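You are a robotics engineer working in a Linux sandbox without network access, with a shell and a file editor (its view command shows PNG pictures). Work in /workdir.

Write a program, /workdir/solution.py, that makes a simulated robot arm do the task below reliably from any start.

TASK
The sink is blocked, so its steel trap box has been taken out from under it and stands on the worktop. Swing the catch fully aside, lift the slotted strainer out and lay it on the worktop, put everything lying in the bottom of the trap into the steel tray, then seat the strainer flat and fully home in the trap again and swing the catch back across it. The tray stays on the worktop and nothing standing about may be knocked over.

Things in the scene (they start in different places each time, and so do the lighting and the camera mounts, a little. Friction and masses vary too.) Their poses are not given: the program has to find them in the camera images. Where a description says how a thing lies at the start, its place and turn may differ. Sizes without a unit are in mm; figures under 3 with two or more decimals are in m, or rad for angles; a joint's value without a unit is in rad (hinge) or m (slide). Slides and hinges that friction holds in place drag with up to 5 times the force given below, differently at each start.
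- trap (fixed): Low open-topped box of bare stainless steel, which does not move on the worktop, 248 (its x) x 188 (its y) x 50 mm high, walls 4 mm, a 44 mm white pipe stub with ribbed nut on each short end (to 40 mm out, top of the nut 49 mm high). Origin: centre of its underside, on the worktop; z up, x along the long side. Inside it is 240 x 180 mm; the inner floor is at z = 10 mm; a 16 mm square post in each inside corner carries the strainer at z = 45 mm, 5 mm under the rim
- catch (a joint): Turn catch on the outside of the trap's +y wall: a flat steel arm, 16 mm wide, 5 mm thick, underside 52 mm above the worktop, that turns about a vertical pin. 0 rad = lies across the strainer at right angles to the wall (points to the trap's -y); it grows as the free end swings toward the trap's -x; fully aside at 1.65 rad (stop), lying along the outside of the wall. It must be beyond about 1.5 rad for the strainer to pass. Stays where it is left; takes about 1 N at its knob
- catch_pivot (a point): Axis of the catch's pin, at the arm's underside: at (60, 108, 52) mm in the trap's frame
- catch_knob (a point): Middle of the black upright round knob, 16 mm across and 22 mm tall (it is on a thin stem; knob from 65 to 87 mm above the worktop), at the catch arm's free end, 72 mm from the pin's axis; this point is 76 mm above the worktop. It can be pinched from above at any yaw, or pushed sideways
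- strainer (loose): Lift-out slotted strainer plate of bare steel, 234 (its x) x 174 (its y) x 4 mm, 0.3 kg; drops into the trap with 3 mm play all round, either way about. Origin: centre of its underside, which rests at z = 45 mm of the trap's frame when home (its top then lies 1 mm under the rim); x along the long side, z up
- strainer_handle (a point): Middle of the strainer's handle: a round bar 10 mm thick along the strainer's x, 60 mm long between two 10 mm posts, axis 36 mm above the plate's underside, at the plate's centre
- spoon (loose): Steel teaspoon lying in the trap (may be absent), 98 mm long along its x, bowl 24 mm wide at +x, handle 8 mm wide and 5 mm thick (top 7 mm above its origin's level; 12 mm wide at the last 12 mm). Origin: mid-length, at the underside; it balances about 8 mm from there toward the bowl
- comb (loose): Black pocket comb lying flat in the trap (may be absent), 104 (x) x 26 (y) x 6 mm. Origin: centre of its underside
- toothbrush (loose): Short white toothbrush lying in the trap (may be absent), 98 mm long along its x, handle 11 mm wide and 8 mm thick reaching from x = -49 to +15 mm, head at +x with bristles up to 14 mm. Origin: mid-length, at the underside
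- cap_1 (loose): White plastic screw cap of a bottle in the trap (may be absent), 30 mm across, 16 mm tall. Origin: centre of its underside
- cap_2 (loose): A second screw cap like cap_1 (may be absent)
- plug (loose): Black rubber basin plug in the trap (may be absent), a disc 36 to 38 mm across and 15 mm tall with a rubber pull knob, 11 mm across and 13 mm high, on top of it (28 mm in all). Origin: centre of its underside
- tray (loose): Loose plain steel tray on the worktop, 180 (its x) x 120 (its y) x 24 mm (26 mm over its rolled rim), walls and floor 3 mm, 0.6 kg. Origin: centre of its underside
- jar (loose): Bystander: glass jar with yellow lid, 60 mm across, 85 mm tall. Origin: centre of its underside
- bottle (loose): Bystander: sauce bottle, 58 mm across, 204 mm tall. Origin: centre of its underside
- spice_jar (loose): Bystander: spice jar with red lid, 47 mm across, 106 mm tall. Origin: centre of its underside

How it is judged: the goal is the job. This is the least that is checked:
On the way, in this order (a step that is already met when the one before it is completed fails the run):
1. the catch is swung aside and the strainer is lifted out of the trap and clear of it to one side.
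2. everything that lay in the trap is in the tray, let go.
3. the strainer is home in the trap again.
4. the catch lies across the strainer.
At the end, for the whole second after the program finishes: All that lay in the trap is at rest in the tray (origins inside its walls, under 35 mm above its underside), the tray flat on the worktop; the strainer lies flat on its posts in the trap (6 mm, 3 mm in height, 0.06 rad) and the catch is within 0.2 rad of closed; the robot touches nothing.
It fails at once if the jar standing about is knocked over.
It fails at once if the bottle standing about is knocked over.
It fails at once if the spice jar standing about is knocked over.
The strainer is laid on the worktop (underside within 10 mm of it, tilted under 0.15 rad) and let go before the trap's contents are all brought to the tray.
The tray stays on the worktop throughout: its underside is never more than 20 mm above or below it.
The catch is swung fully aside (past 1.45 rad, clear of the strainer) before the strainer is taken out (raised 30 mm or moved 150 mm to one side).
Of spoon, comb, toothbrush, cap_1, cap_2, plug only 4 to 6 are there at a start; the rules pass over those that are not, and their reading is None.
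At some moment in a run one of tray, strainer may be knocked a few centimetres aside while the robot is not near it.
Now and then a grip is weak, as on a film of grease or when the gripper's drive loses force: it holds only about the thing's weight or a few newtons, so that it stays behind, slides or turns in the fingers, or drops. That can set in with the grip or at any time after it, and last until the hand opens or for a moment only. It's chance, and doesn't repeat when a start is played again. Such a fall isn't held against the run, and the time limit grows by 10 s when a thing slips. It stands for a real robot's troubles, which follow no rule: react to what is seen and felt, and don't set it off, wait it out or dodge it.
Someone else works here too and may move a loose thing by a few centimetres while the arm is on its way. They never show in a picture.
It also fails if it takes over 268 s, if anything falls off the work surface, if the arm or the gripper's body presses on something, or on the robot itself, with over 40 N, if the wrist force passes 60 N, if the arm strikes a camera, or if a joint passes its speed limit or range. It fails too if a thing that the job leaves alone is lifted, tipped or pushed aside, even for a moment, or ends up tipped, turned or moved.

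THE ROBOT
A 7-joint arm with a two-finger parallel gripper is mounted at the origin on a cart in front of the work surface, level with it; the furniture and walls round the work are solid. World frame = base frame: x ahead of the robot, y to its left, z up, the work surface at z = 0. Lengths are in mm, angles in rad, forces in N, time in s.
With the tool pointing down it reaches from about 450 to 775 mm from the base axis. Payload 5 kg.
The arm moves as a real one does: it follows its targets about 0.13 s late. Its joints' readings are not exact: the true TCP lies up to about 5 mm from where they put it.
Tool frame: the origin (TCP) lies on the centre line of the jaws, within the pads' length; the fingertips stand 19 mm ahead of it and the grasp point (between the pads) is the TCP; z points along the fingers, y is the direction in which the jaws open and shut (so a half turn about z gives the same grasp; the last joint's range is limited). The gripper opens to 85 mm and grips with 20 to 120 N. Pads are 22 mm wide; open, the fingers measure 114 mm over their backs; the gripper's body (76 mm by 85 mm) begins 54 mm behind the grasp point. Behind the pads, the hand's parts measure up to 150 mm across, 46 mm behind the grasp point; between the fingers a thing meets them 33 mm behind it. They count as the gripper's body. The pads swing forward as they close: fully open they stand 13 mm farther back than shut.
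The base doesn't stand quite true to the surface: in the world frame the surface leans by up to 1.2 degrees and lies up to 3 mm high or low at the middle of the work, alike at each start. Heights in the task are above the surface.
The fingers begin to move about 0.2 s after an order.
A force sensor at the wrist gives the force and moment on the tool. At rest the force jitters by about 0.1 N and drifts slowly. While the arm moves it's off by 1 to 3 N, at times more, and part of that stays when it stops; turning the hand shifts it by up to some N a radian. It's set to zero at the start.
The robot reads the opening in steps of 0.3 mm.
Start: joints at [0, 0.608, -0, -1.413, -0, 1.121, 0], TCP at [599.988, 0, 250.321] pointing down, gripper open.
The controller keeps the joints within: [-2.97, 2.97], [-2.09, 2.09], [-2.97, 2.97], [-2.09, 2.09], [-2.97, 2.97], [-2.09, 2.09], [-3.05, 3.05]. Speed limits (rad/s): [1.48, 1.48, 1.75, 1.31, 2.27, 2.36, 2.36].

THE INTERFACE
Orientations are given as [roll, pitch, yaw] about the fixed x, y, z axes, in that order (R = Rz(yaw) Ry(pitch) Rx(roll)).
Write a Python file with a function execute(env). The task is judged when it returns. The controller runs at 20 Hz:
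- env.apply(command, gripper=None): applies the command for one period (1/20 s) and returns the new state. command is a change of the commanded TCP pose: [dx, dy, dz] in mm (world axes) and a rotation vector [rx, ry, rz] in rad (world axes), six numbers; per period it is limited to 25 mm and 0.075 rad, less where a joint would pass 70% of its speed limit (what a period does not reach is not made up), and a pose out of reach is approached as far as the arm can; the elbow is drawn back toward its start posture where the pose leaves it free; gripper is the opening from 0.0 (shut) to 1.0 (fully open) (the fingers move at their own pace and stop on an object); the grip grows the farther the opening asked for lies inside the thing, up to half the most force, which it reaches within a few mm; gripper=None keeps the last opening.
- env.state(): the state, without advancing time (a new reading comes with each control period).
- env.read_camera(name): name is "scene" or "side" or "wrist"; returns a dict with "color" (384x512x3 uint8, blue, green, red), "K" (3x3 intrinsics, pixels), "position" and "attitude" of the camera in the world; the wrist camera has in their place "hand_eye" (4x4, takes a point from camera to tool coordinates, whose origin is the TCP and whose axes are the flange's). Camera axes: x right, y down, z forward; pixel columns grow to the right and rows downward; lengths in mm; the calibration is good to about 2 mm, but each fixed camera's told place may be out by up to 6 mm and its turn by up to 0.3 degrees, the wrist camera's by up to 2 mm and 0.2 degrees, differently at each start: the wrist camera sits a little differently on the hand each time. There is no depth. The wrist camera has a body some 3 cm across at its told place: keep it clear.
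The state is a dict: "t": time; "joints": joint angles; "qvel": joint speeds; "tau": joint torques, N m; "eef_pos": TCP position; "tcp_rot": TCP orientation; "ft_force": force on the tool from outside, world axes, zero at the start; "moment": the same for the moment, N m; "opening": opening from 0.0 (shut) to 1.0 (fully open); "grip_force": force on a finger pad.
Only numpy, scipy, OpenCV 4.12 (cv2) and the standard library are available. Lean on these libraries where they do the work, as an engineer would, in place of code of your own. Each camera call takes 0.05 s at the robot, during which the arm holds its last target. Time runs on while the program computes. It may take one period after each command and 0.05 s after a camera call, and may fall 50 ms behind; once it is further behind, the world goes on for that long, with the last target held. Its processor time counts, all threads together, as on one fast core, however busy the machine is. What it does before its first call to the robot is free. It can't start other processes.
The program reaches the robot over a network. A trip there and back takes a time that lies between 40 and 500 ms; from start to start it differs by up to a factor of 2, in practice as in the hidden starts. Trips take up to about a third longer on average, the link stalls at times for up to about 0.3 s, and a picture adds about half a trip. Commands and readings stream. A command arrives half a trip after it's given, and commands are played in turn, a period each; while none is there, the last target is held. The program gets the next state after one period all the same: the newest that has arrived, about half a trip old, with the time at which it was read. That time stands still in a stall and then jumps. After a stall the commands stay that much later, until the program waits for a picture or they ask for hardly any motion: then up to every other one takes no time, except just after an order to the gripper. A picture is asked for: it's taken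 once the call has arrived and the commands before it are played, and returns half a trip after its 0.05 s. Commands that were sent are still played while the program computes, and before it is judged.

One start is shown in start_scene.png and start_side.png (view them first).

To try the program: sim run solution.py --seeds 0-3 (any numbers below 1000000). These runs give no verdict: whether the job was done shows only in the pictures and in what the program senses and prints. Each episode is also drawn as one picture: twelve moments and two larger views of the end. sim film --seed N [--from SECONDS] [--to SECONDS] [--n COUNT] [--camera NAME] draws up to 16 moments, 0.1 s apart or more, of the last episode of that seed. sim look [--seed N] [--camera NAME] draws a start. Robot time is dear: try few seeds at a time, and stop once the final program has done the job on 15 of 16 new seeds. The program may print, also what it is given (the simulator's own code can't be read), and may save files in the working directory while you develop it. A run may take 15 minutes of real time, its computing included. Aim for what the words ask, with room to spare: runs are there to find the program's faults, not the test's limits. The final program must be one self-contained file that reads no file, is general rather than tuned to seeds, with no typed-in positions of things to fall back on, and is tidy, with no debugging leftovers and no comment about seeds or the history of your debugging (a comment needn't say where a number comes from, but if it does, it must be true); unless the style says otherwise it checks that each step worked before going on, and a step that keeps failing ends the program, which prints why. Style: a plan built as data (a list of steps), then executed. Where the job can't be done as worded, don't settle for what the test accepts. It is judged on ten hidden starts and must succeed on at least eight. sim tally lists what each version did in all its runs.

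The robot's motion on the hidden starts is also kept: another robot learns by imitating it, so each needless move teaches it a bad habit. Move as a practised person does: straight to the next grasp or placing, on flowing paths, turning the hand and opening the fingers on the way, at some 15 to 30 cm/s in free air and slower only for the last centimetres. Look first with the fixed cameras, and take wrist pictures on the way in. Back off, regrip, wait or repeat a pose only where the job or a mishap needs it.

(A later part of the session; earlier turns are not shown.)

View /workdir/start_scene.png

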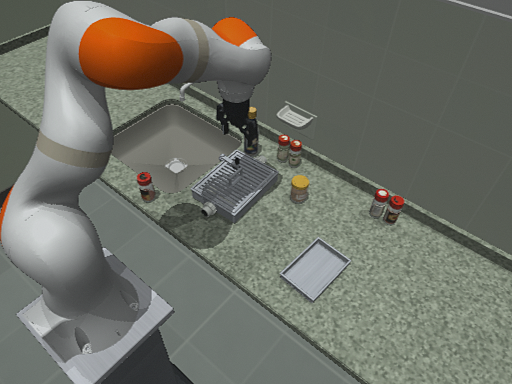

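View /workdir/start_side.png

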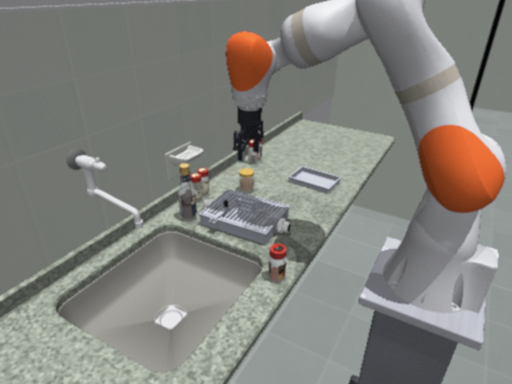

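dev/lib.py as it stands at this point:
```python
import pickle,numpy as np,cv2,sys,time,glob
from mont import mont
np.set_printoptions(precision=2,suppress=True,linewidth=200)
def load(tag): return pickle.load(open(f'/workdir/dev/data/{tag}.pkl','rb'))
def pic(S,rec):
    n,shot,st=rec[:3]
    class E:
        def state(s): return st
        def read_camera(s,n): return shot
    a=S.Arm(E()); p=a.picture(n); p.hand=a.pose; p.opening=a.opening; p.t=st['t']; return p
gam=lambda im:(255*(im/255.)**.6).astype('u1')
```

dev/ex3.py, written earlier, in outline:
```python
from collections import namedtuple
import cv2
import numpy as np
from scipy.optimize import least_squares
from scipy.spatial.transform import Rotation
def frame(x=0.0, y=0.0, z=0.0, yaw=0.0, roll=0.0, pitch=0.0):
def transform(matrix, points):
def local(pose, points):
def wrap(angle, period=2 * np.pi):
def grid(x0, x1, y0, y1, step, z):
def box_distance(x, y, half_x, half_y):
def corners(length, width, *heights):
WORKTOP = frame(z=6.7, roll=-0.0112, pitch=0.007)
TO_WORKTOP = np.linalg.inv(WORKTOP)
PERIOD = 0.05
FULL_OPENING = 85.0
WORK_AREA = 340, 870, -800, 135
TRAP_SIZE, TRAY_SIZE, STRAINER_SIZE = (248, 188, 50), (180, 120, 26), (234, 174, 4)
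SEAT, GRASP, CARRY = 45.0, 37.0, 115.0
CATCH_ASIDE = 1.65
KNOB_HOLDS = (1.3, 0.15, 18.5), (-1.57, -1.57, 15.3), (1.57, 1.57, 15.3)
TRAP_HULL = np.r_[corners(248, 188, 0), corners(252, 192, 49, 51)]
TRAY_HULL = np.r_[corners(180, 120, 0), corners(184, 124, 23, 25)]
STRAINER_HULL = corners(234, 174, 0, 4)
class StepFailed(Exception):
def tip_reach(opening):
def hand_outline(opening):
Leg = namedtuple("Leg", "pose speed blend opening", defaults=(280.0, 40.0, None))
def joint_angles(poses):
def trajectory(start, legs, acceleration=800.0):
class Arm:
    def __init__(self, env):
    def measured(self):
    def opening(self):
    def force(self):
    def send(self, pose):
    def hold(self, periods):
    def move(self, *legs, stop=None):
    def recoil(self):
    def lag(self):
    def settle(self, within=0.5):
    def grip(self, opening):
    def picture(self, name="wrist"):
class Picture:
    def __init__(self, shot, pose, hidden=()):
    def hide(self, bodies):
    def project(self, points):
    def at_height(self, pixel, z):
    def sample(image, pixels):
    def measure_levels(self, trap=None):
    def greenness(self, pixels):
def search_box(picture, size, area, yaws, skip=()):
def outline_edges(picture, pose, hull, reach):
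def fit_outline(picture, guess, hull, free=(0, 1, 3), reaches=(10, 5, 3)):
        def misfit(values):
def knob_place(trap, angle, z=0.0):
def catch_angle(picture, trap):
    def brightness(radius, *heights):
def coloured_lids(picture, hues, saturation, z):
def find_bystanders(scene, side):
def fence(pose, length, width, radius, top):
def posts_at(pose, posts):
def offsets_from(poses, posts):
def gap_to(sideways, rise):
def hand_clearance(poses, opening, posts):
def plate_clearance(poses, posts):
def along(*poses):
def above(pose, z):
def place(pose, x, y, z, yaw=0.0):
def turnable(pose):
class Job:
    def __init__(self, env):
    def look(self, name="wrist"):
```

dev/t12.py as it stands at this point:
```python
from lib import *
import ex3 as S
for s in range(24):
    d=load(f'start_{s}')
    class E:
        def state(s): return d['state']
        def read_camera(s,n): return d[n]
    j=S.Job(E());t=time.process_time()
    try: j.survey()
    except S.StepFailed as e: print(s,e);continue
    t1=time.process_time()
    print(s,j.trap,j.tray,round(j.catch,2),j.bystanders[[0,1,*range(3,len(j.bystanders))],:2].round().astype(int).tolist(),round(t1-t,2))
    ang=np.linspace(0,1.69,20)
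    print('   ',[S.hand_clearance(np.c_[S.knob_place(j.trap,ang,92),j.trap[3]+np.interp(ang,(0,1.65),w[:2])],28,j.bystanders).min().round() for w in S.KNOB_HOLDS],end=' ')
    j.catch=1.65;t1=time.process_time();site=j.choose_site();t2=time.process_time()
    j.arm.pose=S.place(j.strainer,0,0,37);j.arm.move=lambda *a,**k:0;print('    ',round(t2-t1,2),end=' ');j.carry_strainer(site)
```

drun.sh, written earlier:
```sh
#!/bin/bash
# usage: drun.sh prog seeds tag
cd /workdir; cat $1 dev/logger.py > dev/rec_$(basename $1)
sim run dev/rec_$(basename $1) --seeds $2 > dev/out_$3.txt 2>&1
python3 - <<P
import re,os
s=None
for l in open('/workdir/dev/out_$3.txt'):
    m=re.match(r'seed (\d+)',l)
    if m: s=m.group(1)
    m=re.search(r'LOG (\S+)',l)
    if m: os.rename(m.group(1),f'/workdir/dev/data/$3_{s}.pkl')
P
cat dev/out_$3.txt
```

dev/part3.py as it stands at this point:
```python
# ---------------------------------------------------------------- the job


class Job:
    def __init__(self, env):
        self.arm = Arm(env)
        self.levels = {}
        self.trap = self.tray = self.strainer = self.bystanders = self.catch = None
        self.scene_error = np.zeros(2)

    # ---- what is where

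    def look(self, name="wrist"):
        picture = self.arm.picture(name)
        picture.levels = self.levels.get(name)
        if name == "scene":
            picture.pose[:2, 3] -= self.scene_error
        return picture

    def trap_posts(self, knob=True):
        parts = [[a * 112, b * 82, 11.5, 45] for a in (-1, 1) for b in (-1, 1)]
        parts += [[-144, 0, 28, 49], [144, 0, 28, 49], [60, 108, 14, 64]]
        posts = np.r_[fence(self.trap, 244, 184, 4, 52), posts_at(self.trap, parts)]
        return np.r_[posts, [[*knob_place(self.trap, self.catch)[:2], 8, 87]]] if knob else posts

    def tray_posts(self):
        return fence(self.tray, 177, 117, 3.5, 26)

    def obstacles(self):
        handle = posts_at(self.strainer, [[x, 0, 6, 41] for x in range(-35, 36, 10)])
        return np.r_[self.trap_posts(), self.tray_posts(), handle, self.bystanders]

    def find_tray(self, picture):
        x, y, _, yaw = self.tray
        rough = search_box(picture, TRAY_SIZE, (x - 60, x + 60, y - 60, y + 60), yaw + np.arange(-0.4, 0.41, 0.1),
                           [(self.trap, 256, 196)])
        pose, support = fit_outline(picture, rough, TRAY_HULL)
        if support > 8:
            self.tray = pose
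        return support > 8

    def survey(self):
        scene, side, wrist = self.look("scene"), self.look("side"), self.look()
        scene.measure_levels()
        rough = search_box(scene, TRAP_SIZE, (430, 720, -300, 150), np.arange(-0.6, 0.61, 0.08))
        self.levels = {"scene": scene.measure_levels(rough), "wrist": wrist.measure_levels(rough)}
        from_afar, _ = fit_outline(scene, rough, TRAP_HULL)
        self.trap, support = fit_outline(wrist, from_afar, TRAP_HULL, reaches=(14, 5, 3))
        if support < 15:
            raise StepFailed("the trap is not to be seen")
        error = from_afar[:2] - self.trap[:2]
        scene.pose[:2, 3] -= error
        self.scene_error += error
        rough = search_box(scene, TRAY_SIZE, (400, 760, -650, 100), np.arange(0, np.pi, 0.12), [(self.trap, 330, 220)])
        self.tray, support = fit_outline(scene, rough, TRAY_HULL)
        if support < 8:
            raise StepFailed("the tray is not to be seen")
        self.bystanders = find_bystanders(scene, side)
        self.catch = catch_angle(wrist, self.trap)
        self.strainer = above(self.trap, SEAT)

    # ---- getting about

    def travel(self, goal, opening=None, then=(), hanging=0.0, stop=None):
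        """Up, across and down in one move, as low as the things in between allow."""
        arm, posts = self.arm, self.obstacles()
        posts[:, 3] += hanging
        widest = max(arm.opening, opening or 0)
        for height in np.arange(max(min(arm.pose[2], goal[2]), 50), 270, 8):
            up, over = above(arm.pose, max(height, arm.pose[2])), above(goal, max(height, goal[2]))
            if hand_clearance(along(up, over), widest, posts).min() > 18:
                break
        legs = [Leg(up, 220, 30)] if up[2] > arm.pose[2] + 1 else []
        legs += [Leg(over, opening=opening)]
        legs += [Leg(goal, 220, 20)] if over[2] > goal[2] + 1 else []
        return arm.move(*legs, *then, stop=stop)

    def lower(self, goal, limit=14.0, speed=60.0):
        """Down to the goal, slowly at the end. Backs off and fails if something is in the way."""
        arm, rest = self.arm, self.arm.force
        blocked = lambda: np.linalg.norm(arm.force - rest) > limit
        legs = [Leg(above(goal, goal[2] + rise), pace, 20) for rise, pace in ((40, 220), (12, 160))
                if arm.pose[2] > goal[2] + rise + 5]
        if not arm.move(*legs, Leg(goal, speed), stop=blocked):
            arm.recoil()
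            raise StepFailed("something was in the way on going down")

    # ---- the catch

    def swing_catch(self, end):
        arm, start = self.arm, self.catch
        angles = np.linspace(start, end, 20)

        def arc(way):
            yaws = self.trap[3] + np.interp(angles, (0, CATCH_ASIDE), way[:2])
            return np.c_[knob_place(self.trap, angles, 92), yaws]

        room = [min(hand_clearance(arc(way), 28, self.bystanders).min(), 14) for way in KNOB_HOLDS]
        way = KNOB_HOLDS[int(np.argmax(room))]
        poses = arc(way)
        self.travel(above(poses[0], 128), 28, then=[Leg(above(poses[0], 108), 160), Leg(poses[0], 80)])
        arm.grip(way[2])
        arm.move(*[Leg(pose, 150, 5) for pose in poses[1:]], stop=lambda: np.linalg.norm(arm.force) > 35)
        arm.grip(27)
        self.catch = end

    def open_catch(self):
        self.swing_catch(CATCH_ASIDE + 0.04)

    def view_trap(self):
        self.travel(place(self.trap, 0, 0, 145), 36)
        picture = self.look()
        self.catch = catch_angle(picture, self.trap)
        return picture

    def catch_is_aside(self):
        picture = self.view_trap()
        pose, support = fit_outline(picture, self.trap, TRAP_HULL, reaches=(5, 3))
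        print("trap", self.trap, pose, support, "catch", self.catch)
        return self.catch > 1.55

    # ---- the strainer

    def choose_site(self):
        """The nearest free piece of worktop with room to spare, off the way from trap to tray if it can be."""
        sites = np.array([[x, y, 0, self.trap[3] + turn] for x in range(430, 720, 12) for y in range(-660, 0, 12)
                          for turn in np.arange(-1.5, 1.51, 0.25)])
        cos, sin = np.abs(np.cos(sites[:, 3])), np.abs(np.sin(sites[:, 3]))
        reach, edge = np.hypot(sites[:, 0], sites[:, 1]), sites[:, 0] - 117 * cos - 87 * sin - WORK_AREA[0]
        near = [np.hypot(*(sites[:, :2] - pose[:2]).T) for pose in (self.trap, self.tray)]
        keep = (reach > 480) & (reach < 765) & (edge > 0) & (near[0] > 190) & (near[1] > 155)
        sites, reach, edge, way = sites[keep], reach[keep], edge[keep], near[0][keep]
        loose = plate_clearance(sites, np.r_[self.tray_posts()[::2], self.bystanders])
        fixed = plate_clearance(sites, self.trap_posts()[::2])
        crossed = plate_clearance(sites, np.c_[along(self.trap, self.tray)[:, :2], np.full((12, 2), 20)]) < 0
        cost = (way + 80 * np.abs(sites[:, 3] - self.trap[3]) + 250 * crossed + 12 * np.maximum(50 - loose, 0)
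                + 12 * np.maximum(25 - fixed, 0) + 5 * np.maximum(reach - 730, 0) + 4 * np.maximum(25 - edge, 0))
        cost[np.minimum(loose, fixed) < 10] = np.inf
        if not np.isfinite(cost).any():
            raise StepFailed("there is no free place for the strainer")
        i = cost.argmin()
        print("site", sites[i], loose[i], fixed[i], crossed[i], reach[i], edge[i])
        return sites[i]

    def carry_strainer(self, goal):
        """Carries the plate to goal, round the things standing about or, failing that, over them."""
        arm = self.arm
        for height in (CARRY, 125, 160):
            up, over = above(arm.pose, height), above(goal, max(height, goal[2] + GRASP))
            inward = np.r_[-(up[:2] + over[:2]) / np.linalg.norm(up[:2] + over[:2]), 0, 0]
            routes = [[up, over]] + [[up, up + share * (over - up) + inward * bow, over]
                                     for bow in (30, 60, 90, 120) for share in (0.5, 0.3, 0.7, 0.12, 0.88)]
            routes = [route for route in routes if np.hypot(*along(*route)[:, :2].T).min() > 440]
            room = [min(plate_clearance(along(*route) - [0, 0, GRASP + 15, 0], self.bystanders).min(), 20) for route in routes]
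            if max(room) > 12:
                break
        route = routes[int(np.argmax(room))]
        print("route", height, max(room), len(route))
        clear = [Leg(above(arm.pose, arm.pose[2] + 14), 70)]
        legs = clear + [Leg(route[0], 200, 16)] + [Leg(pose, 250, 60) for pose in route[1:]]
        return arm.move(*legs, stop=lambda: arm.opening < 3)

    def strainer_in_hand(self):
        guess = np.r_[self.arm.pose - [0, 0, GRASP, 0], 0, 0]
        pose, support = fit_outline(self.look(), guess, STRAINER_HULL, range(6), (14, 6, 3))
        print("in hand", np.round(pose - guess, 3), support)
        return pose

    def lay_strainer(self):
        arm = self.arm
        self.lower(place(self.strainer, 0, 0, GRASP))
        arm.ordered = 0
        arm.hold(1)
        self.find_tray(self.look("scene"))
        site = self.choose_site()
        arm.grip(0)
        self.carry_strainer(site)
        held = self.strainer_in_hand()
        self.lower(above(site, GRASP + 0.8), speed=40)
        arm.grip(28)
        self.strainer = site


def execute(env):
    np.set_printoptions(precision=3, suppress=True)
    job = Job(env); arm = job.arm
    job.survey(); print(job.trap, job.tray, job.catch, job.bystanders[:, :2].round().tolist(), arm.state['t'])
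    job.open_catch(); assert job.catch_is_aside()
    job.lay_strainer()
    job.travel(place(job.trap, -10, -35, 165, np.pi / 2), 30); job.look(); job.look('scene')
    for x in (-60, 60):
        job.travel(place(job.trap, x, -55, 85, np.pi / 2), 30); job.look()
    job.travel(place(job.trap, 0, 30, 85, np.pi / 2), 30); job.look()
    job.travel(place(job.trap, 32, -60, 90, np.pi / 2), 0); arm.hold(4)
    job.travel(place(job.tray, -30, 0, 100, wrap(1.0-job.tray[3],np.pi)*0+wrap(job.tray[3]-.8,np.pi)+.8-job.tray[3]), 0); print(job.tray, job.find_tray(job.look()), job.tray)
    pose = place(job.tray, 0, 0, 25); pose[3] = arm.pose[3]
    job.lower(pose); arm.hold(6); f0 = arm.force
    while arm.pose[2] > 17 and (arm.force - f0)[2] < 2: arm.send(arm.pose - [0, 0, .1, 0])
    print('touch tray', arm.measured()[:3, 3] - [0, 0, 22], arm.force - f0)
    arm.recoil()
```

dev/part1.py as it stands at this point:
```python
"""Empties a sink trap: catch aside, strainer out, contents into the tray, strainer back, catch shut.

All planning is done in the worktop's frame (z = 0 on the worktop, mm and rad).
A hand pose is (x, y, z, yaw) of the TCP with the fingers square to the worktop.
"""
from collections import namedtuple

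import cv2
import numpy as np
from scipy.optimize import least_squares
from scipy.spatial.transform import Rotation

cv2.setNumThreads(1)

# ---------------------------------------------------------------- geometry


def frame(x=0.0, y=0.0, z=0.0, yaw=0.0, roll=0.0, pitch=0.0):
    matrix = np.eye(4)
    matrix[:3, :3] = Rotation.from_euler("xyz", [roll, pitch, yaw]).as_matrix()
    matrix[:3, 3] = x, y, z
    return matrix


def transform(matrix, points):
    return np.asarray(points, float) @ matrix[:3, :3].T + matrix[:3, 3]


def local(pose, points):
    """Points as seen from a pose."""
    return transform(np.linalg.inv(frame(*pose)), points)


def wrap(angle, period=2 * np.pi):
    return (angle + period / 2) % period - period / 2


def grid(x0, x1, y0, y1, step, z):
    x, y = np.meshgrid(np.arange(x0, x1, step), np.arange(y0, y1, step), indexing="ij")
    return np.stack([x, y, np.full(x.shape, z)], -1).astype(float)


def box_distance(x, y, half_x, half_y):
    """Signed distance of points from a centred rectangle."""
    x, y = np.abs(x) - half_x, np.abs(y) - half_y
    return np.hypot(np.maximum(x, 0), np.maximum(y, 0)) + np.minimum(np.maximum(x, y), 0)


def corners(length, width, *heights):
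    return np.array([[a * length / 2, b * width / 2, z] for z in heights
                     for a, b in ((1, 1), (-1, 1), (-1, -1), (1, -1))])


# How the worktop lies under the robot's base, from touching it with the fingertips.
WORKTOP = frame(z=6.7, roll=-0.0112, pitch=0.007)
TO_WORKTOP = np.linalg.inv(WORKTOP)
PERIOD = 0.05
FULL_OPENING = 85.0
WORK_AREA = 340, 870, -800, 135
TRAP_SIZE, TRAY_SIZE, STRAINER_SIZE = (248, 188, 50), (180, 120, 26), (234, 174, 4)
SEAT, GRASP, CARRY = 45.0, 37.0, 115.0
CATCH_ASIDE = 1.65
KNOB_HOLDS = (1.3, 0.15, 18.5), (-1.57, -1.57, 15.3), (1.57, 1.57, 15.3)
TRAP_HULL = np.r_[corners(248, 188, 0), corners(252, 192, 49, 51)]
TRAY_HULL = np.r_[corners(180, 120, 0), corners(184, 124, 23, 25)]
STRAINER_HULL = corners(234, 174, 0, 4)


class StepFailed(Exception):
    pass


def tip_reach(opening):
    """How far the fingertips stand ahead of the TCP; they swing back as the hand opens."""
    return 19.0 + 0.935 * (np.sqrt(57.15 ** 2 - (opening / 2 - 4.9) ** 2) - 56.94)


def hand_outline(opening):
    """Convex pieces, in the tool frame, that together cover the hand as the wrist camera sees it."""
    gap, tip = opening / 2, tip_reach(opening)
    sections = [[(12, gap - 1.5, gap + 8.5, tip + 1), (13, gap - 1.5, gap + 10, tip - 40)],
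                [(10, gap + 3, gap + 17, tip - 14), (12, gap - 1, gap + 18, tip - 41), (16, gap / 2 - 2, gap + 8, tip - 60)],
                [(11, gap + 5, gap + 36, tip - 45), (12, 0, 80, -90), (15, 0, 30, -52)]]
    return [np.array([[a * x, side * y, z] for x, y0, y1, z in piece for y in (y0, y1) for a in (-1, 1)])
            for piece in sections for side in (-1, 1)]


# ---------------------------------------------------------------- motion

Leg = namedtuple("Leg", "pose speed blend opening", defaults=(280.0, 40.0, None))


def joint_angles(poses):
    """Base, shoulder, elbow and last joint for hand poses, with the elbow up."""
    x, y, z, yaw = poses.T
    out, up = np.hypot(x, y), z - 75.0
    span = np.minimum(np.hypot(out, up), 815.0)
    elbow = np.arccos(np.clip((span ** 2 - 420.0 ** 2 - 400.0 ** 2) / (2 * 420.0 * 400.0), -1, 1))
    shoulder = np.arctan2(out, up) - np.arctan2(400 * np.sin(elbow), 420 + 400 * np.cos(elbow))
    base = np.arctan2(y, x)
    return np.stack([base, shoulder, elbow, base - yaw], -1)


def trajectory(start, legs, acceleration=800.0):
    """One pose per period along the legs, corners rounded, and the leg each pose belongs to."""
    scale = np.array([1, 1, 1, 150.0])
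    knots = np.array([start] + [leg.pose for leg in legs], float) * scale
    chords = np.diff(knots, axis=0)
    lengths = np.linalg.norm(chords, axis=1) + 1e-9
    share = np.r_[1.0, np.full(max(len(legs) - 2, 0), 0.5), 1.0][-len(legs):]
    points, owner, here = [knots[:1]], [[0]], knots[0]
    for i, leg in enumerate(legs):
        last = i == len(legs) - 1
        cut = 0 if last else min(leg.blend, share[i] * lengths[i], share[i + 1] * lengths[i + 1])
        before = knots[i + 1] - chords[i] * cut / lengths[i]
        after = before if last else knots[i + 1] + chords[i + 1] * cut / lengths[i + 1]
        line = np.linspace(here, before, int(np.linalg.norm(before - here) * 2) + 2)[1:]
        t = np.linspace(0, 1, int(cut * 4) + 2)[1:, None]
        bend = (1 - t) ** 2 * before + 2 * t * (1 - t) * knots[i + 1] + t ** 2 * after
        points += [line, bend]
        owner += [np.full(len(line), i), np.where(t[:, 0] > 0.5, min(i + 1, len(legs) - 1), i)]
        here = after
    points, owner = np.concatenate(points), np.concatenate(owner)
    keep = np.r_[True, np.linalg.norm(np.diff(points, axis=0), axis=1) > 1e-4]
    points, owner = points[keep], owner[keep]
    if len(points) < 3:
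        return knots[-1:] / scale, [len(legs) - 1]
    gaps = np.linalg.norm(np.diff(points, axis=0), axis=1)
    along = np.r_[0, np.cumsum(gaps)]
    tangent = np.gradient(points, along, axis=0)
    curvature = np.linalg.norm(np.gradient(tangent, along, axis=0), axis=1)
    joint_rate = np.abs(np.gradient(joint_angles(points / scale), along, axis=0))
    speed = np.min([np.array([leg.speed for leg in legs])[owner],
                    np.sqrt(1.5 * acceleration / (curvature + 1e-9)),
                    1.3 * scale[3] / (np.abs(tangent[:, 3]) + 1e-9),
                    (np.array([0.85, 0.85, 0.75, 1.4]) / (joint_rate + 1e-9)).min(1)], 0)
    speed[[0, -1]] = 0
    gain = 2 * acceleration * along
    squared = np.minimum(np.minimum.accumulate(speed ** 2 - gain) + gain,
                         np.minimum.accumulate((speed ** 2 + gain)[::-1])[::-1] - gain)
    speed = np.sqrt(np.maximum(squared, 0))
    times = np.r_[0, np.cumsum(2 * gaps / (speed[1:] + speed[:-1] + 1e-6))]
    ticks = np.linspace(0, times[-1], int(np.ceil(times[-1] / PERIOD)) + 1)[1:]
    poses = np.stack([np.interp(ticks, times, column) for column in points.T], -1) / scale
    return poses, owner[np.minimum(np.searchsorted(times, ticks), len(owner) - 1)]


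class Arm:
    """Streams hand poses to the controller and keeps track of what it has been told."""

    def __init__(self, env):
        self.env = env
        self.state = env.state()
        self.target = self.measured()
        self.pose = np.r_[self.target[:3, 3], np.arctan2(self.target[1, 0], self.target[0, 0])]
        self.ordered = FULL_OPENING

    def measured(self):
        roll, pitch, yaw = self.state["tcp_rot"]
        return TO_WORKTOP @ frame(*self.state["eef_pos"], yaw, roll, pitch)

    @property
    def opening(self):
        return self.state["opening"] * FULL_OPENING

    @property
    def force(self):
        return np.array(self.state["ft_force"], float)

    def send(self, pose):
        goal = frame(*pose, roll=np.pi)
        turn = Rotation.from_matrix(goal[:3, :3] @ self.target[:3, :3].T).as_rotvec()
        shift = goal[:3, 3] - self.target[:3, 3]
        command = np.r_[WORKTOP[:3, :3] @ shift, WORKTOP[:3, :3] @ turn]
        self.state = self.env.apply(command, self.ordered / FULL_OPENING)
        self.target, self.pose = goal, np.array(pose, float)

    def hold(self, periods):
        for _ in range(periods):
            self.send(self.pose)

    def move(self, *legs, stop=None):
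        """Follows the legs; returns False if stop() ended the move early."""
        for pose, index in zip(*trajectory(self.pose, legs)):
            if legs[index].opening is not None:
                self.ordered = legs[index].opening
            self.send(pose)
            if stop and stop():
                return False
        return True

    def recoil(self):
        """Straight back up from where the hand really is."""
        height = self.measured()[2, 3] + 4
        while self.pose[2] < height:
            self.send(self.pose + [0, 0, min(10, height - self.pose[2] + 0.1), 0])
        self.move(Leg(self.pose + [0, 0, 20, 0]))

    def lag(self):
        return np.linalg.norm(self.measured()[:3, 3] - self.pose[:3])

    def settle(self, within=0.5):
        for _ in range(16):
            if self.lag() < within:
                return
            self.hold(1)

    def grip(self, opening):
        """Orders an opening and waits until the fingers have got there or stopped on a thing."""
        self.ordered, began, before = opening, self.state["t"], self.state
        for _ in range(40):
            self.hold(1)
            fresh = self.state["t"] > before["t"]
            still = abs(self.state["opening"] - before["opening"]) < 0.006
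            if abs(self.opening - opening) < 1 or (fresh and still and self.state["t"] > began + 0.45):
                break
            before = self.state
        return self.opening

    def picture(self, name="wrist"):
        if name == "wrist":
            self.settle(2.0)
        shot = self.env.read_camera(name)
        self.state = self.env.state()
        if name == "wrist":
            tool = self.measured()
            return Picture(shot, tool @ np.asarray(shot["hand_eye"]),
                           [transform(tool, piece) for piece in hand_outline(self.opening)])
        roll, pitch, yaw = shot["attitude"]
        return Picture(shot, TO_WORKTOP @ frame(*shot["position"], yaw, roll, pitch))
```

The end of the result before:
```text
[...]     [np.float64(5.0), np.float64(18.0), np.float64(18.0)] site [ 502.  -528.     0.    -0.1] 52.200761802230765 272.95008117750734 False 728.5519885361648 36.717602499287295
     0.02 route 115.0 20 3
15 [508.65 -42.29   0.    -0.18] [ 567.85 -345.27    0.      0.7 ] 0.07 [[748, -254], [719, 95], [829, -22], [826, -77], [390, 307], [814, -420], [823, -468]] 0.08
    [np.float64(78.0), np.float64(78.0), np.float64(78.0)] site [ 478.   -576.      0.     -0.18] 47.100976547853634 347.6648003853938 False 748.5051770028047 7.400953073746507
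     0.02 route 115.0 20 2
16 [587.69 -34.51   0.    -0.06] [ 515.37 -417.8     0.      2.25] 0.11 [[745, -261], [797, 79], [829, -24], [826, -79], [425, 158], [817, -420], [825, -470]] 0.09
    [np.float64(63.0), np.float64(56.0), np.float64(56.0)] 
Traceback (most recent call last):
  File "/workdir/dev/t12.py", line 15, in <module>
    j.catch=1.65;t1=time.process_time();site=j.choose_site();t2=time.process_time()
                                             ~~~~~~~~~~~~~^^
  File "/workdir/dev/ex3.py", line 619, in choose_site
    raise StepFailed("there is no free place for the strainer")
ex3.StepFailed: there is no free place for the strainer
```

```bash
cd /workdir/dev; cat > t13.py <<'E'
from lib import *
import ex3 as S
ims=[]
for s in (1,9,16,22,17,10,20,5):
    d=load(f'start_{s}')
    class E:
        def state(s): return d['state']
        def read_camera(s,n): return d[n]
    j=S.Job(E());j.survey();j.catch=1.65
    sites=np.array([[x,y,0,j.trap[3]+t] for x in range(400,780,6) for y in range(-700,80,6) for t in np.arange(-1.57,1.57,.1)])
    cos,sin=abs(np.cos(sites[:,3])),abs(np.sin(sites[:,3]));r=np.hypot(*sites[:,:2].T);edge=sites[:,0]-117*cos-87*sin-330
    k=(r>455)&(r<790)&(edge>-40)&(sites[:,1]+117*sin+87*cos<160)&(np.hypot(*(sites[:,:2]-j.trap[:2]).T)>180)&(np.hypot(*(sites[:,:2]-j.tray[:2]).T)>150);sites,r,edge=sites[k],r[k],edge[k]
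    c=np.concatenate([S.plate_clearance(x,j.obstacles()) for x in np.array_split(sites,20)])
    im=np.full((600,950,3),255,'u1');P=lambda p:(int(200-p[1]),int(900-p[0]))
    for o in j.obstacles(): cv2.circle(im,P(o),int(o[2]),(0,0,0),-1)
    cv2.line(im,(0,570),(950,570),(0,0,0));cv2.circle(im,(200,900),775,(200,200,200))
    print(s,end=' ')
    for (R,e),col in(((765,0),(0,0,255)),((775,-15),(0,160,0)),((790,-40),(255,0,0))):
        k=(r<R)&(edge>e);i=np.flatnonzero(k)[c[k].argmax()];print(sites[i],c[i].round(),end=' | ')
        cv2.polylines(im,[np.array([P(p) for p in S.transform(S.frame(*sites[i]),S.corners(234,174,0))])],True,col,2)
    print();ims.append(im)
mont(ims,3,'o.png',.65)
E
python3 t13.py
```

View /workdir/dev/o.png

```text
1 [ 700.   -298.      0.     -0.89] 19.0 | [ 706.   -298.      0.     -0.89] 21.0 | [ 418.   -670.      0.     -0.09] 44.0 | 
9 [ 496.   -220.      0.     -0.06] 12.0 | [ 406.   -658.      0.      1.54] 30.0 | [ 436.   -658.      0.     -0.66] 70.0 | 
16 [ 424.   -634.      0.     -1.53] 6.0 | [ 454.   -628.      0.     -0.33] 31.0 | [ 436.   -658.      0.     -0.63] 71.0 | 
22 [ 472.  -220.     0.     0.1] 51.0 | [ 472.  -220.     0.     0.1] 51.0 | [ 472.  -220.     0.     0.1] 51.0 | 
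17 [ 424.   -634.      0.     -1.62] 66.0 | [ 460.   -622.      0.     -0.42] 94.0 | [ 436.   -658.      0.     -0.42] 136.0 | 
10 [ 448.   -616.      0.     -0.01] 57.0 | [ 436.   -640.      0.     -0.01] 81.0 | [ 418.   -670.      0.     -0.11] 118.0 | 
20 [ 460.   -610.      0.     -0.16] 43.0 | [ 406.   -658.      0.     -1.56] 71.0 | [ 436.   -658.      0.     -0.56] 111.0 | 
5 [ 466.   -238.      0.     -0.05] 38.0 | [ 436.   -640.      0.      0.05] 54.0 | [ 412.   -670.      0.     -0.05] 92.0 |
```

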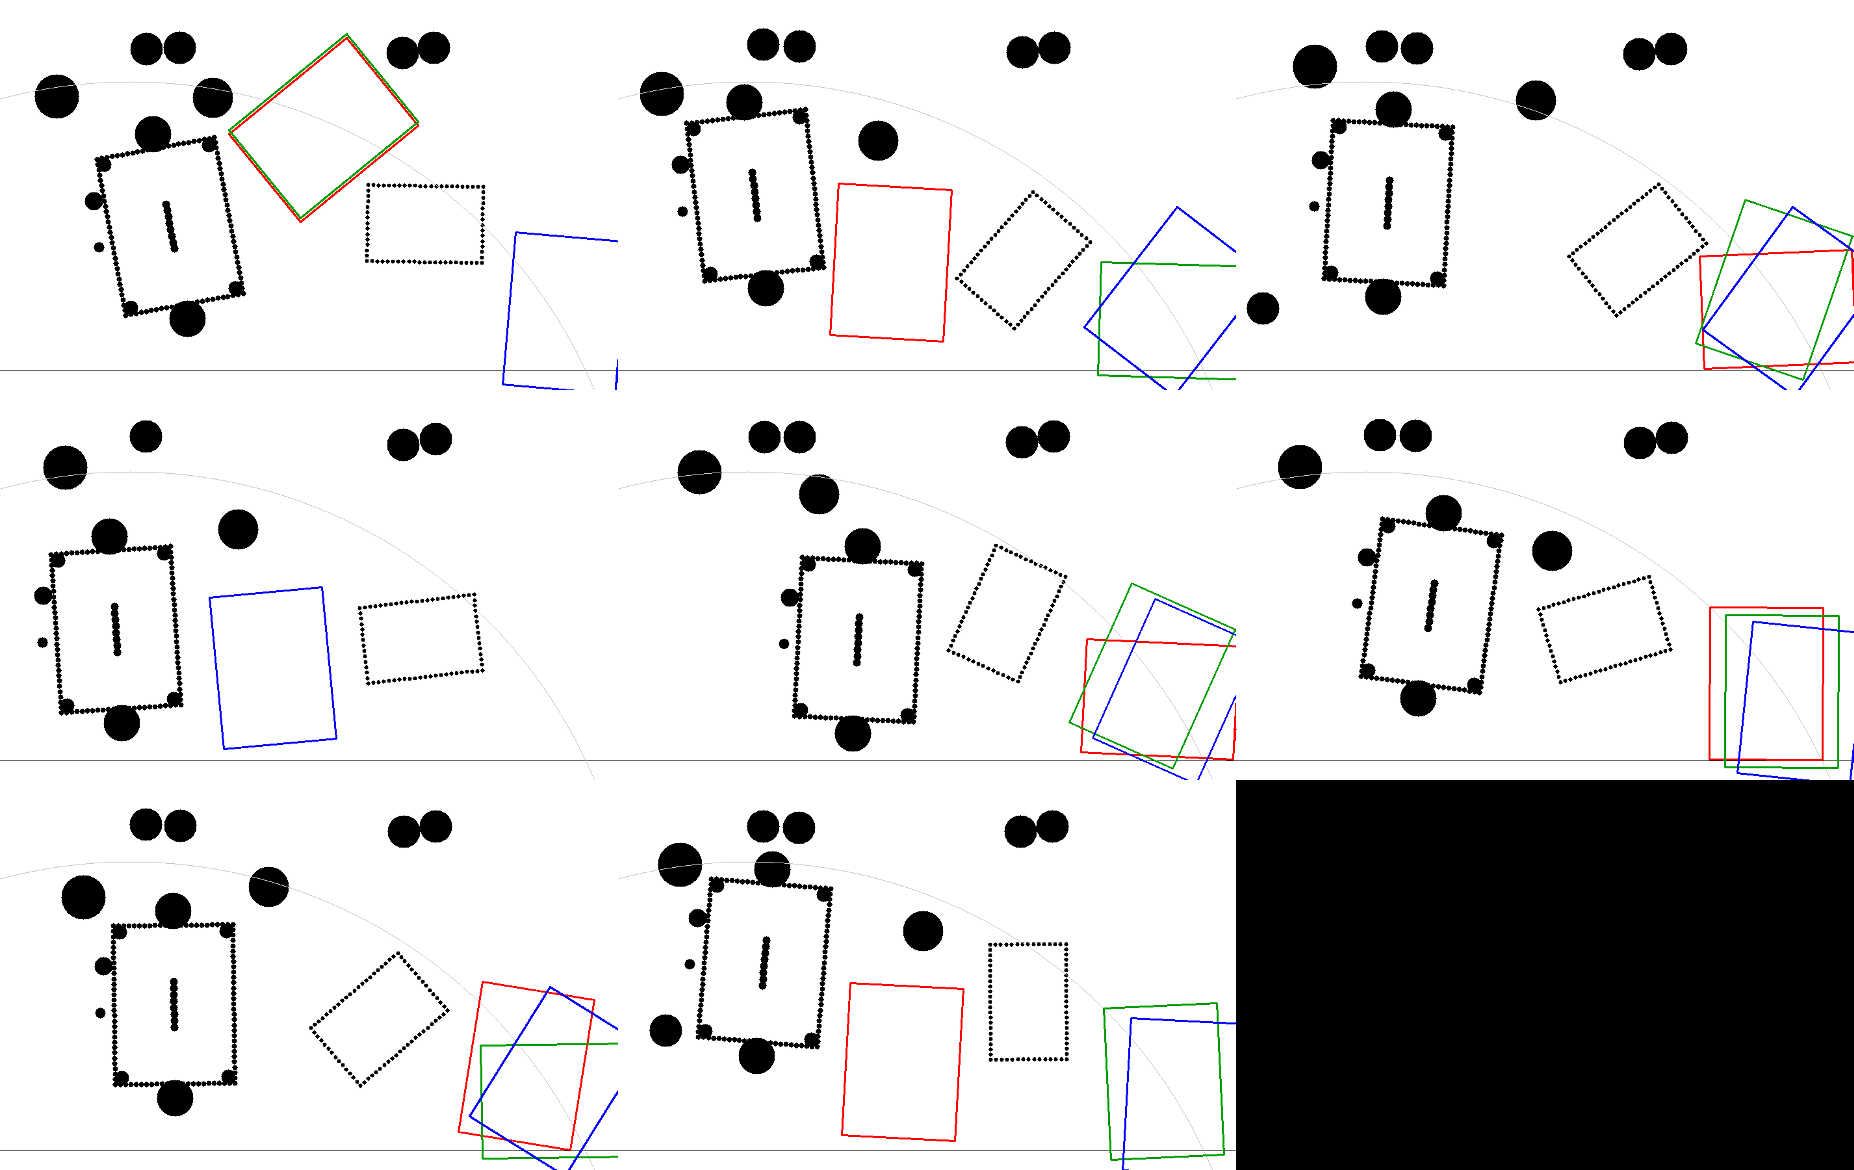

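```bash
cd /workdir/dev; python3 - <<'E'
s=open('part3.py').read()
a=s.index("        sites = np.array([[x, y, 0, self.trap[3] + turn]");b=s.index("        clear = [Leg(above(arm.pose")
s=s[:a]+'''        sites = np.stack(np.meshgrid(np.arange(400, 680, 8), np.arange(-700, 0, 8), 0,
                                     self.trap[3] + np.arange(-1.6, 1.61, 0.2)), -1).reshape(-1, 4)
        cos, sin = np.abs(np.cos(sites[:, 3])), np.abs(np.sin(sites[:, 3]))
        reach, edge = np.hypot(sites[:, 0], sites[:, 1]), sites[:, 0] - 117 * cos - 87 * sin - WORK_AREA[0]
        near = [np.hypot(*(sites[:, :2] - pose[:2]).T) for pose in (self.trap, self.tray)]
        keep = (reach > 470) & (reach < 792) & (edge > -35) & (near[0] > 190) & (near[1] > 155)
        sites, reach, edge, way = sites[keep], reach[keep], edge[keep], near[0][keep]
        gaps = np.array([plate_clearance(sites, posts)
                         for posts in (self.tray_posts()[::2], self.bystanders, self.trap_posts()[::2])])
        crossed = plate_clearance(sites, np.c_[along(self.trap, self.tray)[:, :2], np.full((12, 2), 20)]) < 0
        cost = (way + 80 * np.abs(sites[:, 3] - self.trap[3]) + 250 * crossed
                + 12 * np.maximum([[45], [50], [25]] - gaps, 0).sum(0) + 4 * np.maximum(15 - edge, 0)
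                + 4 * np.maximum(reach - 735, 0) + 8 * np.maximum(reach - 765, 0))
        cost[gaps.min(0) < 10] = np.inf
        if not np.isfinite(cost).any():
            raise StepFailed("there is no free place for the strainer")
        i = cost.argmin()
        print("site", sites[i], gaps[:, i], crossed[i], reach[i], edge[i])
        return sites[i]

    def plate_route(self, goal):
        """Hand poses that take the plate to goal: straight, round the things standing about, or over them."""
        def room(*route):
            return plate_clearance(along(*route) - [0, 0, GRASP + 15, 0], self.bystanders).min()

        for height in (CARRY, 160):
            up, over = above(self.arm.pose, height), above(goal, max(height, goal[2]))
            vias = [up + share * (over - up) - [back, 0, 0, 0]
                    for back in range(20, 181, 20) for share in (0.5, 0.3, 0.7, 0.15, 0.85, 0.03, 0.97)]
            routes = [[up, over]] + [[up, via, over] for via in vias if np.hypot(*via[:2]) > 445]
            routes.sort(key=lambda route: np.linalg.norm(np.diff(route, axis=0)[:, :2], axis=1).sum())
            wanted = min(22, room(up, up) - 2, room(over, over) - 2)
            for route in routes:
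                if room(*route) > wanted:
                    return route
        raise StepFailed("there is no free way for the strainer")

    def carry_strainer(self, goal):
        arm, route = self.arm, self.plate_route(goal)
        print("route", np.round(route).tolist())
'''+s[b:]
s=s.replace("[Leg(pose, 250, 60) for pose in route[1:]]","[Leg(pose, 250, 35) for pose in route[1:]]").replace("self.carry_strainer(site)","self.carry_strainer(above(site, 85))")
s=s.replace("above(goal, max(height, goal[2]))\n            vias","above(goal, max(height, goal[2]))\n            vias")
s=s.replace("        return arm.move(*legs, stop=lambda: arm.opening < 3)","        legs += [Leg(goal, 200)] if route[-1][2] > goal[2] else []\n        return arm.move(*legs, stop=lambda: arm.opening < 3)")
open('part3.py','w').write(s)
s=open('part1.py').read().replace("WORK_AREA = 340","WORK_AREA = 332");open('part1.py','w').write(s)
E
cat part1.py part2.py part3.py > ex3.py; python3 t12.py | grep -A1 site | grep -v -- -- | cut -c1-230
```

```text
    [np.float64(77.0), np.float64(78.0), np.float64(78.0)] site [ 496.   -524.      0.     -0.19] [ 45.71 167.62 225.2 ] False 721.5206164760643 32.774881430164555
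     0.04 route [[541.0, -117.0, 115.0, -0.0], [496.0, -524.0, 115.0, -0.0]]
    [np.float64(88.0), np.float64(83.0), np.float64(83.0)] site [ 408.   -300.      0.      1.38] [ 10.14 214.78  12.8 ] False 506.42274830422065 -31.264811874604447
     0.05 route [[552.0, -62.0, 115.0, 0.0], [408.0, -300.0, 115.0, 1.0]]
    [np.float64(56.0), np.float64(67.0), np.float64(67.0)] site [ 496.   -540.      0.     -0.16] [ 44.92 172.6  321.82] False 733.2230220062652 34.557187820305955
     0.06 route [[574.0, -41.0, 115.0, -0.0], [482.0, -116.0, 115.0, -0.0], [496.0, -540.0, 115.0, -0.0]]
    [np.float64(49.0), np.float64(39.0), np.float64(39.0)] site [ 472.   -564.      0.      0.04] [ 47.23 215.17 347.47] False 735.4454432519111 19.899725524556175
     0.05 route [[598.0, -29.0, 115.0, 0.0], [519.0, -109.0, 115.0, 0.0], [472.0, -564.0, 115.0, 0.0]]
    [np.float64(9.0), np.float64(23.0), np.float64(23.0)] site [ 504.   -532.      0.     -0.16] [ 45.34 168.11 321.7 ] False 732.8301303849345 42.41962274077696
     0.05 route [[564.0, -30.0, 115.0, -0.0], [504.0, -532.0, 115.0, -0.0]]
    [np.float64(34.0), np.float64(33.0), np.float64(33.0)] site [ 440.   -220.      0.     -0.08] [52.86 83.02 26.19] False 491.9349550499537 -15.91081189349535
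     0.07 route [[619.0, -25.0, 115.0, -0.0], [440.0, -220.0, 115.0, -0.0]]
    [np.float64(53.0), np.float64(58.0), np.float64(58.0)] site [ 488.   -484.      0.     -0.25] [ 45.01 174.08 332.7 ] False 687.3136110975834 21.27646227373674
     0.07 route [[570.0, 47.0, 115.0, -0.0], [488.0, -484.0, 115.0, -0.0]]
    [np.float64(21.0), np.float64(22.0), np.float64(22.0)] site [ 496.  -540.     0.    -0.1] [ 49.52 173.47 384.99] False 733.2230220062652 38.54514754412344
     0.06 route [[589.0, 21.0, 115.0, -0.0], [496.0, -540.0, 115.0, -0.0]]
    [np.float64(38.0), np.float64(32.0), np.float64(32.0)] site [ 488.   -548.      0.     -0.88] [ 45.88 205.96 186.59] False 733.7901607407938 14.493601128702778
     0.03 route [[546.0, -110.0, 115.0, 0.0], [497.0, -329.0, 115.0, -0.0], [488.0, -548.0, 115.0, -1.0]]
    [np.float64(44.0), np.float64(32.0), np.float64(32.0)] site [ 480.   -220.      0.     -0.09] [11.65 52.64 14.84] True 528.0151512977634 23.99077433820031
     0.05 route [[599.0, -11.0, 115.0, 0.0], [504.0, -74.0, 115.0, 0.0], [480.0, -220.0, 115.0, -0.0]]
    [np.float64(99.0), np.float64(110.0), np.float64(109.0)] site [ 472.   -604.      0.     -0.14] [ 47.48 210.45 328.99] False 766.550715869472 12.262541454807888
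     0.02 route [[568.0, -100.0, 115.0, -0.0], [474.0, -176.0, 115.0, -0.0], [472.0, -604.0, 115.0, -0.0]]
    [np.float64(11.0), np.float64(25.0), np.float64(25.0)] site [ 528.   -508.      0.     -0.19] [ 46.14 134.74 293.18] False 732.6991196937526 64.98763014871764
     0.07 route [[619.0, -41.0, 160.0, -0.0], [528.0, -508.0, 160.0, -0.0]]
    [np.float64(35.0), np.float64(42.0), np.float64(42.0)] site [ 504.   -476.      0.     -0.13] [ 45.46 164.28 318.81] False 693.247430575837 44.872462535622105
     0.08 route [[591.0, 19.0, 115.0, -0.0], [498.0, -55.0, 115.0, -0.0], [504.0, -476.0, 115.0, -0.0]]
    [np.float64(52.0), np.float64(49.0), np.float64(49.0)] site [ 488.   -420.      0.     -0.89] [ 47.33 169.29 156.48] False 643.8509144204114 14.872873736990755
     0.08 route [[617.0, -33.0, 115.0, -0.0], [488.0, -420.0, 115.0, -1.0]]
    [np.float64(5.0), np.float64(18.0), np.float64(18.0)] site [ 488.   -500.      0.     -0.25] [ 45.84 171.74 230.29] False 698.6730279608624 20.979148111994732
     0.05 route [[531.0, -47.0, 115.0, 0.0], [504.0, -115.0, 115.0, 0.0], [488.0, -500.0, 115.0, -0.0]]
    [np.float64(78.0), np.float64(78.0), np.float64(78.0)] site [ 472.   -572.      0.     -0.18] [ 44.23 199.22 344.79] False 741.598274000149 9.40095307374645
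     0.04 route [[509.0, -42.0, 115.0, -0.0], [472.0, -572.0, 115.0, -0.0]]
    [np.float64(63.0), np.float64(56.0), np.float64(56.0)] site [ 440.   -628.      0.     -0.86] [ 42.21 282.66 360.95] False 766.801147625641 -34.33821390723858
     0.04 route [[588.0, -35.0, 115.0, -0.0], [440.0, -628.0, 115.0, -1.0]]
    [np.float64(82.0), np.float64(86.0), np.float64(86.0)] site [ 464.   -572.      0.     -0.45] [ 44.95 208.54 183.24] False 736.5324161230109 -11.214434138368802
     0.02 route [[516.0, -169.0, 115.0, -0.0], [464.0, -572.0, 115.0, -0.0]]
    [np.float64(63.0), np.float64(50.0), np.float64(50.0)] site [ 416.   -276.      0.     -1.57] [ 44.67 223.83  28.96] False 499.2314092682871 -3.589153333415311
     0.06 route [[570.0, -43.0, 115.0, -0.0], [416.0, -276.0, 115.0, -2.0]]
    [np.float64(59.0), np.float64(49.0), np.float64(49.0)] site [ 512.   -524.      0.     -0.18] [ 46.5  156.16 329.31] False 732.6117662172783 49.63195244254939
     0.05 route [[573.0, -15.0, 115.0, -0.0], [512.0, -524.0, 115.0, -0.0]]
    [np.float64(53.0), np.float64(39.0), np.float64(39.0)] site [ 456.   -612.      0.     -0.19] [ 47.53 228.54 349.15] False 763.2037735755766 -7.200979394138301
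     0.02 route [[554.0, -68.0, 115.0, 0.0], [456.0, -612.0, 115.0, -0.0]]
    [np.float64(54.0), np.float64(62.0), np.float64(62.0)] site [ 480.   -556.      0.     -0.16] [ 44.24 195.87 437.55] False 734.5311429748912 18.510763684774076
     0.07 route [[534.0, 64.0, 115.0, -0.0], [480.0, -556.0, 115.0, -0.0]]
    [np.float64(84.0), np.float64(92.0), np.float64(92.0)] site [ 488.   -196.      0.      0.07] [71.43 50.69 31.25] True 525.8897222802515 33.514389622051
     0.07 route [[531.0, 22.0, 115.0, 0.0], [490.0, -87.0, 115.0, 0.0], [488.0, -196.0, 115.0, 0.0]]
    [np.float64(10.0), np.float64(21.0), np.float64(21.0)] site [ 472.   -564.      0.     -0.15] [ 48.92 202.18 309.42] False 735.4454432519111 11.138286487233074
     0.05 route [[516.0, -73.0, 115.0, -0.0], [472.0, -564.0, 115.0, -0.0]]
```

```bash
cd /workdir/dev; python3 - <<'E'
s=open('part3.py').read()
s=s.replace("+ 4 * np.maximum(15 - edge, 0)\n","+ 30 * np.maximum(24 - gaps, 0).sum(0)\n                + 4 * np.maximum(15 - edge, 0)\n")
s=s.replace("for height in (CARRY, 160):","for height, margin in ((CARRY, 22), (CARRY, 14), (160, 14)):").replace("wanted = min(22,","wanted = min(margin,")
open('part3.py','w').write(s)
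E
cat part1.py part2.py part3.py > ex3.py; ./drun.sh dev/ex3.py 1,7,11,14,19,22 ex3
```

```text
seed 1: ran (26.5 s, 0.15 s of it while the program computed)
  peaks (forces smoothed over 0.04 s; joint_speed as a share of its limit): {'wrist_N': 23.97, 'joint_speed': 0.56}
  printed:
    [551.536 -61.762   0.      0.183] [ 555.316 -454.072    0.       1.555] 0.05756680722806718 [[750.0, -127.0], [751.0, 113.0], [751.0, 113.0], [825.0, -25.0], [826.0, -76.0], [392.0, 349.0], [819.0, -419.0], [826.0, -467.0]] 0.4
    trap [551.536 -61.762   0.      0.183] [550.651 -62.226   0.      0.183] 55.509703185718884 catch 1.62255883129027
    site [ 416.    -668.       0.      -0.017] [ 37.182 288.723 404.605] False 786.9434541312355 -34.4198236765651
    route [[552.0, -62.0, 115.0, 0.0], [416.0, -668.0, 115.0, -0.0]]
    in hand [-1.414  2.052 -0.817  0.     0.004 -0.001] 72.08147486223865
    [ 555.279 -454.042    0.       1.555] True [ 556.858 -457.381    0.       1.563]
    touch tray [ 556.861 -457.379   -0.318] [-0.481  0.528  2.162]
    LOG /workdir/dev/data/r_2666.pkl
seed 7: ran (24.98 s, 0.07 s of it while the program computed)
  peaks (forces smoothed over 0.04 s; joint_speed as a share of its limit): {'wrist_N': 10.59, 'joint_speed': 0.56}
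  printed:
    [588.971  21.346   0.     -0.105] [ 523.055 -309.794    0.       1.524] 0.0585844833275299 [[747.0, -176.0], [780.0, 84.0], [780.0, 84.0], [827.0, -24.0], [824.0, -79.0], [399.0, 134.0], [815.0, -421.0], [823.0, -470.0]] 0.325
    trap [588.971  21.346   0.     -0.105] [588.884  21.663   0.     -0.105] 55.51559225044683 catch 1.6394980405763515
    site [ 496.    -540.       0.      -0.105] [ 49.633 173.478 384.99 ] False 733.2230220062652 38.54473827844163
    route [[589.0, 21.0, 115.0, -0.0], [496.0, -540.0, 115.0, -0.0]]
    in hand [ 0.122  1.228 -0.059  0.     0.005  0.004] 2.509850421941971
    [ 523.124 -309.801    0.       1.522] True [ 526.193 -311.17     0.       1.533]
    touch tray [ 526.197 -311.17    -0.268] [-0.066  0.565  2.496]
    LOG /workdir/dev/data/r_2672.pkl
seed 11: ran (25.04 s, 0.16 s of it while the program computed)
  peaks (forces smoothed over 0.04 s; joint_speed as a share of its limit): {'wrist_N': 6.33, 'joint_speed': 0.57}; upsets: ['strainer knocked at 20.9 s']
  printed:
    [619.033 -40.588   0.     -0.185] [ 493.358 -272.143    0.       1.38 ] 0.02526965918476926 [[667.0, -207.0], [761.0, 112.0], [761.0, 112.0], [825.0, -25.0], [824.0, -79.0], [395.0, 292.0], [817.0, -420.0], [826.0, -469.0]] 0.325
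    trap [619.033 -40.588   0.     -0.185] [619.103 -41.05    0.     -0.176] 55.50379576389952 catch 1.5951614495935709
    site [ 528.    -508.       0.      -0.185] [ 46.208 134.743 293.182] False 732.6991196937526 64.98795187987486
    route [[619.0, -41.0, 115.0, -0.0], [456.0, -55.0, 115.0, -0.0], [528.0, -508.0, 115.0, -0.0]]
    in hand [-0.012 -0.05  -0.927 -0.     0.002  0.003] 2.5343662726052267
    [ 493.427 -272.146    0.       1.381] True [ 495.988 -273.699    0.       1.383]
    touch tray [ 495.998 -273.693   -0.253] [-0.267 -0.109  2.35 ]
    LOG /workdir/dev/data/r_2670.pkl
seed 14: ran (24.6 s, 0.15 s of it while the program computed)
  peaks (forces smoothed over 0.04 s; joint_speed as a share of its limit): {'wrist_N': 8.04, 'joint_speed': 0.56}
  printed:
    [530.687 -47.155   0.      0.148] [ 611.678 -328.075    0.       2.823] 0.06821782861845291 [[678.0, -224.0], [720.0, 103.0], [720.0, 103.0], [829.0, -21.0], [829.0, -80.0], [496.0, 125.0], [818.0, -422.0], [827.0, -471.0]] 0.3167
    trap [530.687 -47.155   0.      0.148] [531.644 -47.996   0.      0.154] 55.49899085656936 catch 1.5789020350568514
    site [ 488.    -500.       0.      -0.252] [ 45.803 171.733 230.29 ] False 698.6730279608624 20.98071484014679
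    route [[531.0, -47.0, 115.0, 0.0], [504.0, -115.0, 115.0, 0.0], [488.0, -500.0, 115.0, -0.0]]
    in hand [ 0.068  0.263 -0.395 -0.001  0.002 -0.001] 2.628277671201605
    [ 611.592 -328.074    0.       2.823] True [ 614.742 -327.29     0.       2.819]
    touch tray [ 614.75  -327.286   -0.341] [-0.597  0.733  3.364]
    LOG /workdir/dev/data/r_2669.pkl
seed 19: ran (25.77 s, 0.16 s of it while the program computed)
  peaks (forces smoothed over 0.04 s; joint_speed as a share of its limit): {'wrist_N': 18.97, 'joint_speed': 0.55}; upsets: ['strainer knocked at 12.8 s']
  printed:
    [573.455 -14.598   0.     -0.175] [ 523.35  -305.778    0.       2.698] 0.05767492696063887 [[731.0, -167.0], [762.0, 104.0], [762.0, 104.0], [827.0, -24.0], [825.0, -78.0], [458.0, 160.0], [819.0, -418.0], [827.0, -467.0]] 0.3917
    trap [573.455 -14.598   0.     -0.175] [573.053 -14.292   0.     -0.176] 55.483368816663216 catch 1.6565004621040595
    site [ 512.    -524.       0.      -0.175] [ 46.456 156.154 329.318] False 732.6117662172783 49.63287426929094
    route [[573.0, -15.0, 115.0, -0.0], [512.0, -524.0, 115.0, -0.0]]
    in hand [ 0.244  1.477 -0.729 -0.001  0.007 -0.002] 2.588811833297293
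    [ 523.333 -305.796    0.       2.698] True [ 526.092 -306.395    0.       2.696]
    touch tray [ 526.09  -306.392   -0.404] [-1.072  0.504  4.358]
    LOG /workdir/dev/data/r_2699.pkl
seed 22: ran (23.6 s, 0.17 s of it while the program computed)
  peaks (forces smoothed over 0.04 s; joint_speed as a share of its limit): {'wrist_N': 9.62, 'joint_speed': 0.54}
  printed:
    [531.258  21.569   0.      0.066] [ 516.847 -447.817    0.       1.685] 0.05949469974962382 [[685.0, -166.0], [781.0, 100.0], [781.0, 100.0], [828.0, -24.0], [375.0, 304.0], [815.0, -421.0], [824.0, -471.0]] 0.325
    trap [531.258  21.569   0.      0.066] [530.308  22.828   0.      0.066] 55.11840246823859 catch 1.631745501668808
    site [ 488.    -196.       0.       0.066] [71.392 50.697 31.238] True 525.8897222802515 33.51130264700447
    route [[531.0, 22.0, 115.0, 0.0], [490.0, -87.0, 115.0, 0.0], [488.0, -196.0, 115.0, 0.0]]
    in hand [-0.023  0.372 -1.09   0.001  0.004 -0.002] 2.609275818401827
    [ 516.919 -447.82     0.       1.686] True [ 521.378 -449.231    0.       1.695]
    touch tray [ 521.393 -449.242   -0.341] [-1.048  1.275  6.104]
    LOG /workdir/dev/data/r_2702.pkl
seed 1 drawn, picture: /workdir/pics/film_35_1.png
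seed 7 drawn, picture: /workdir/pics/film_35_7.png
seed 11 drawn, picture: /workdir/pics/film_35_11.png
seed 14 drawn, picture: /workdir/pics/film_35_14.png
seed 19 drawn, picture: /workdir/pics/film_35_19.png
seed 22 drawn, picture: /workdir/pics/film_35_22.png
6 run
```

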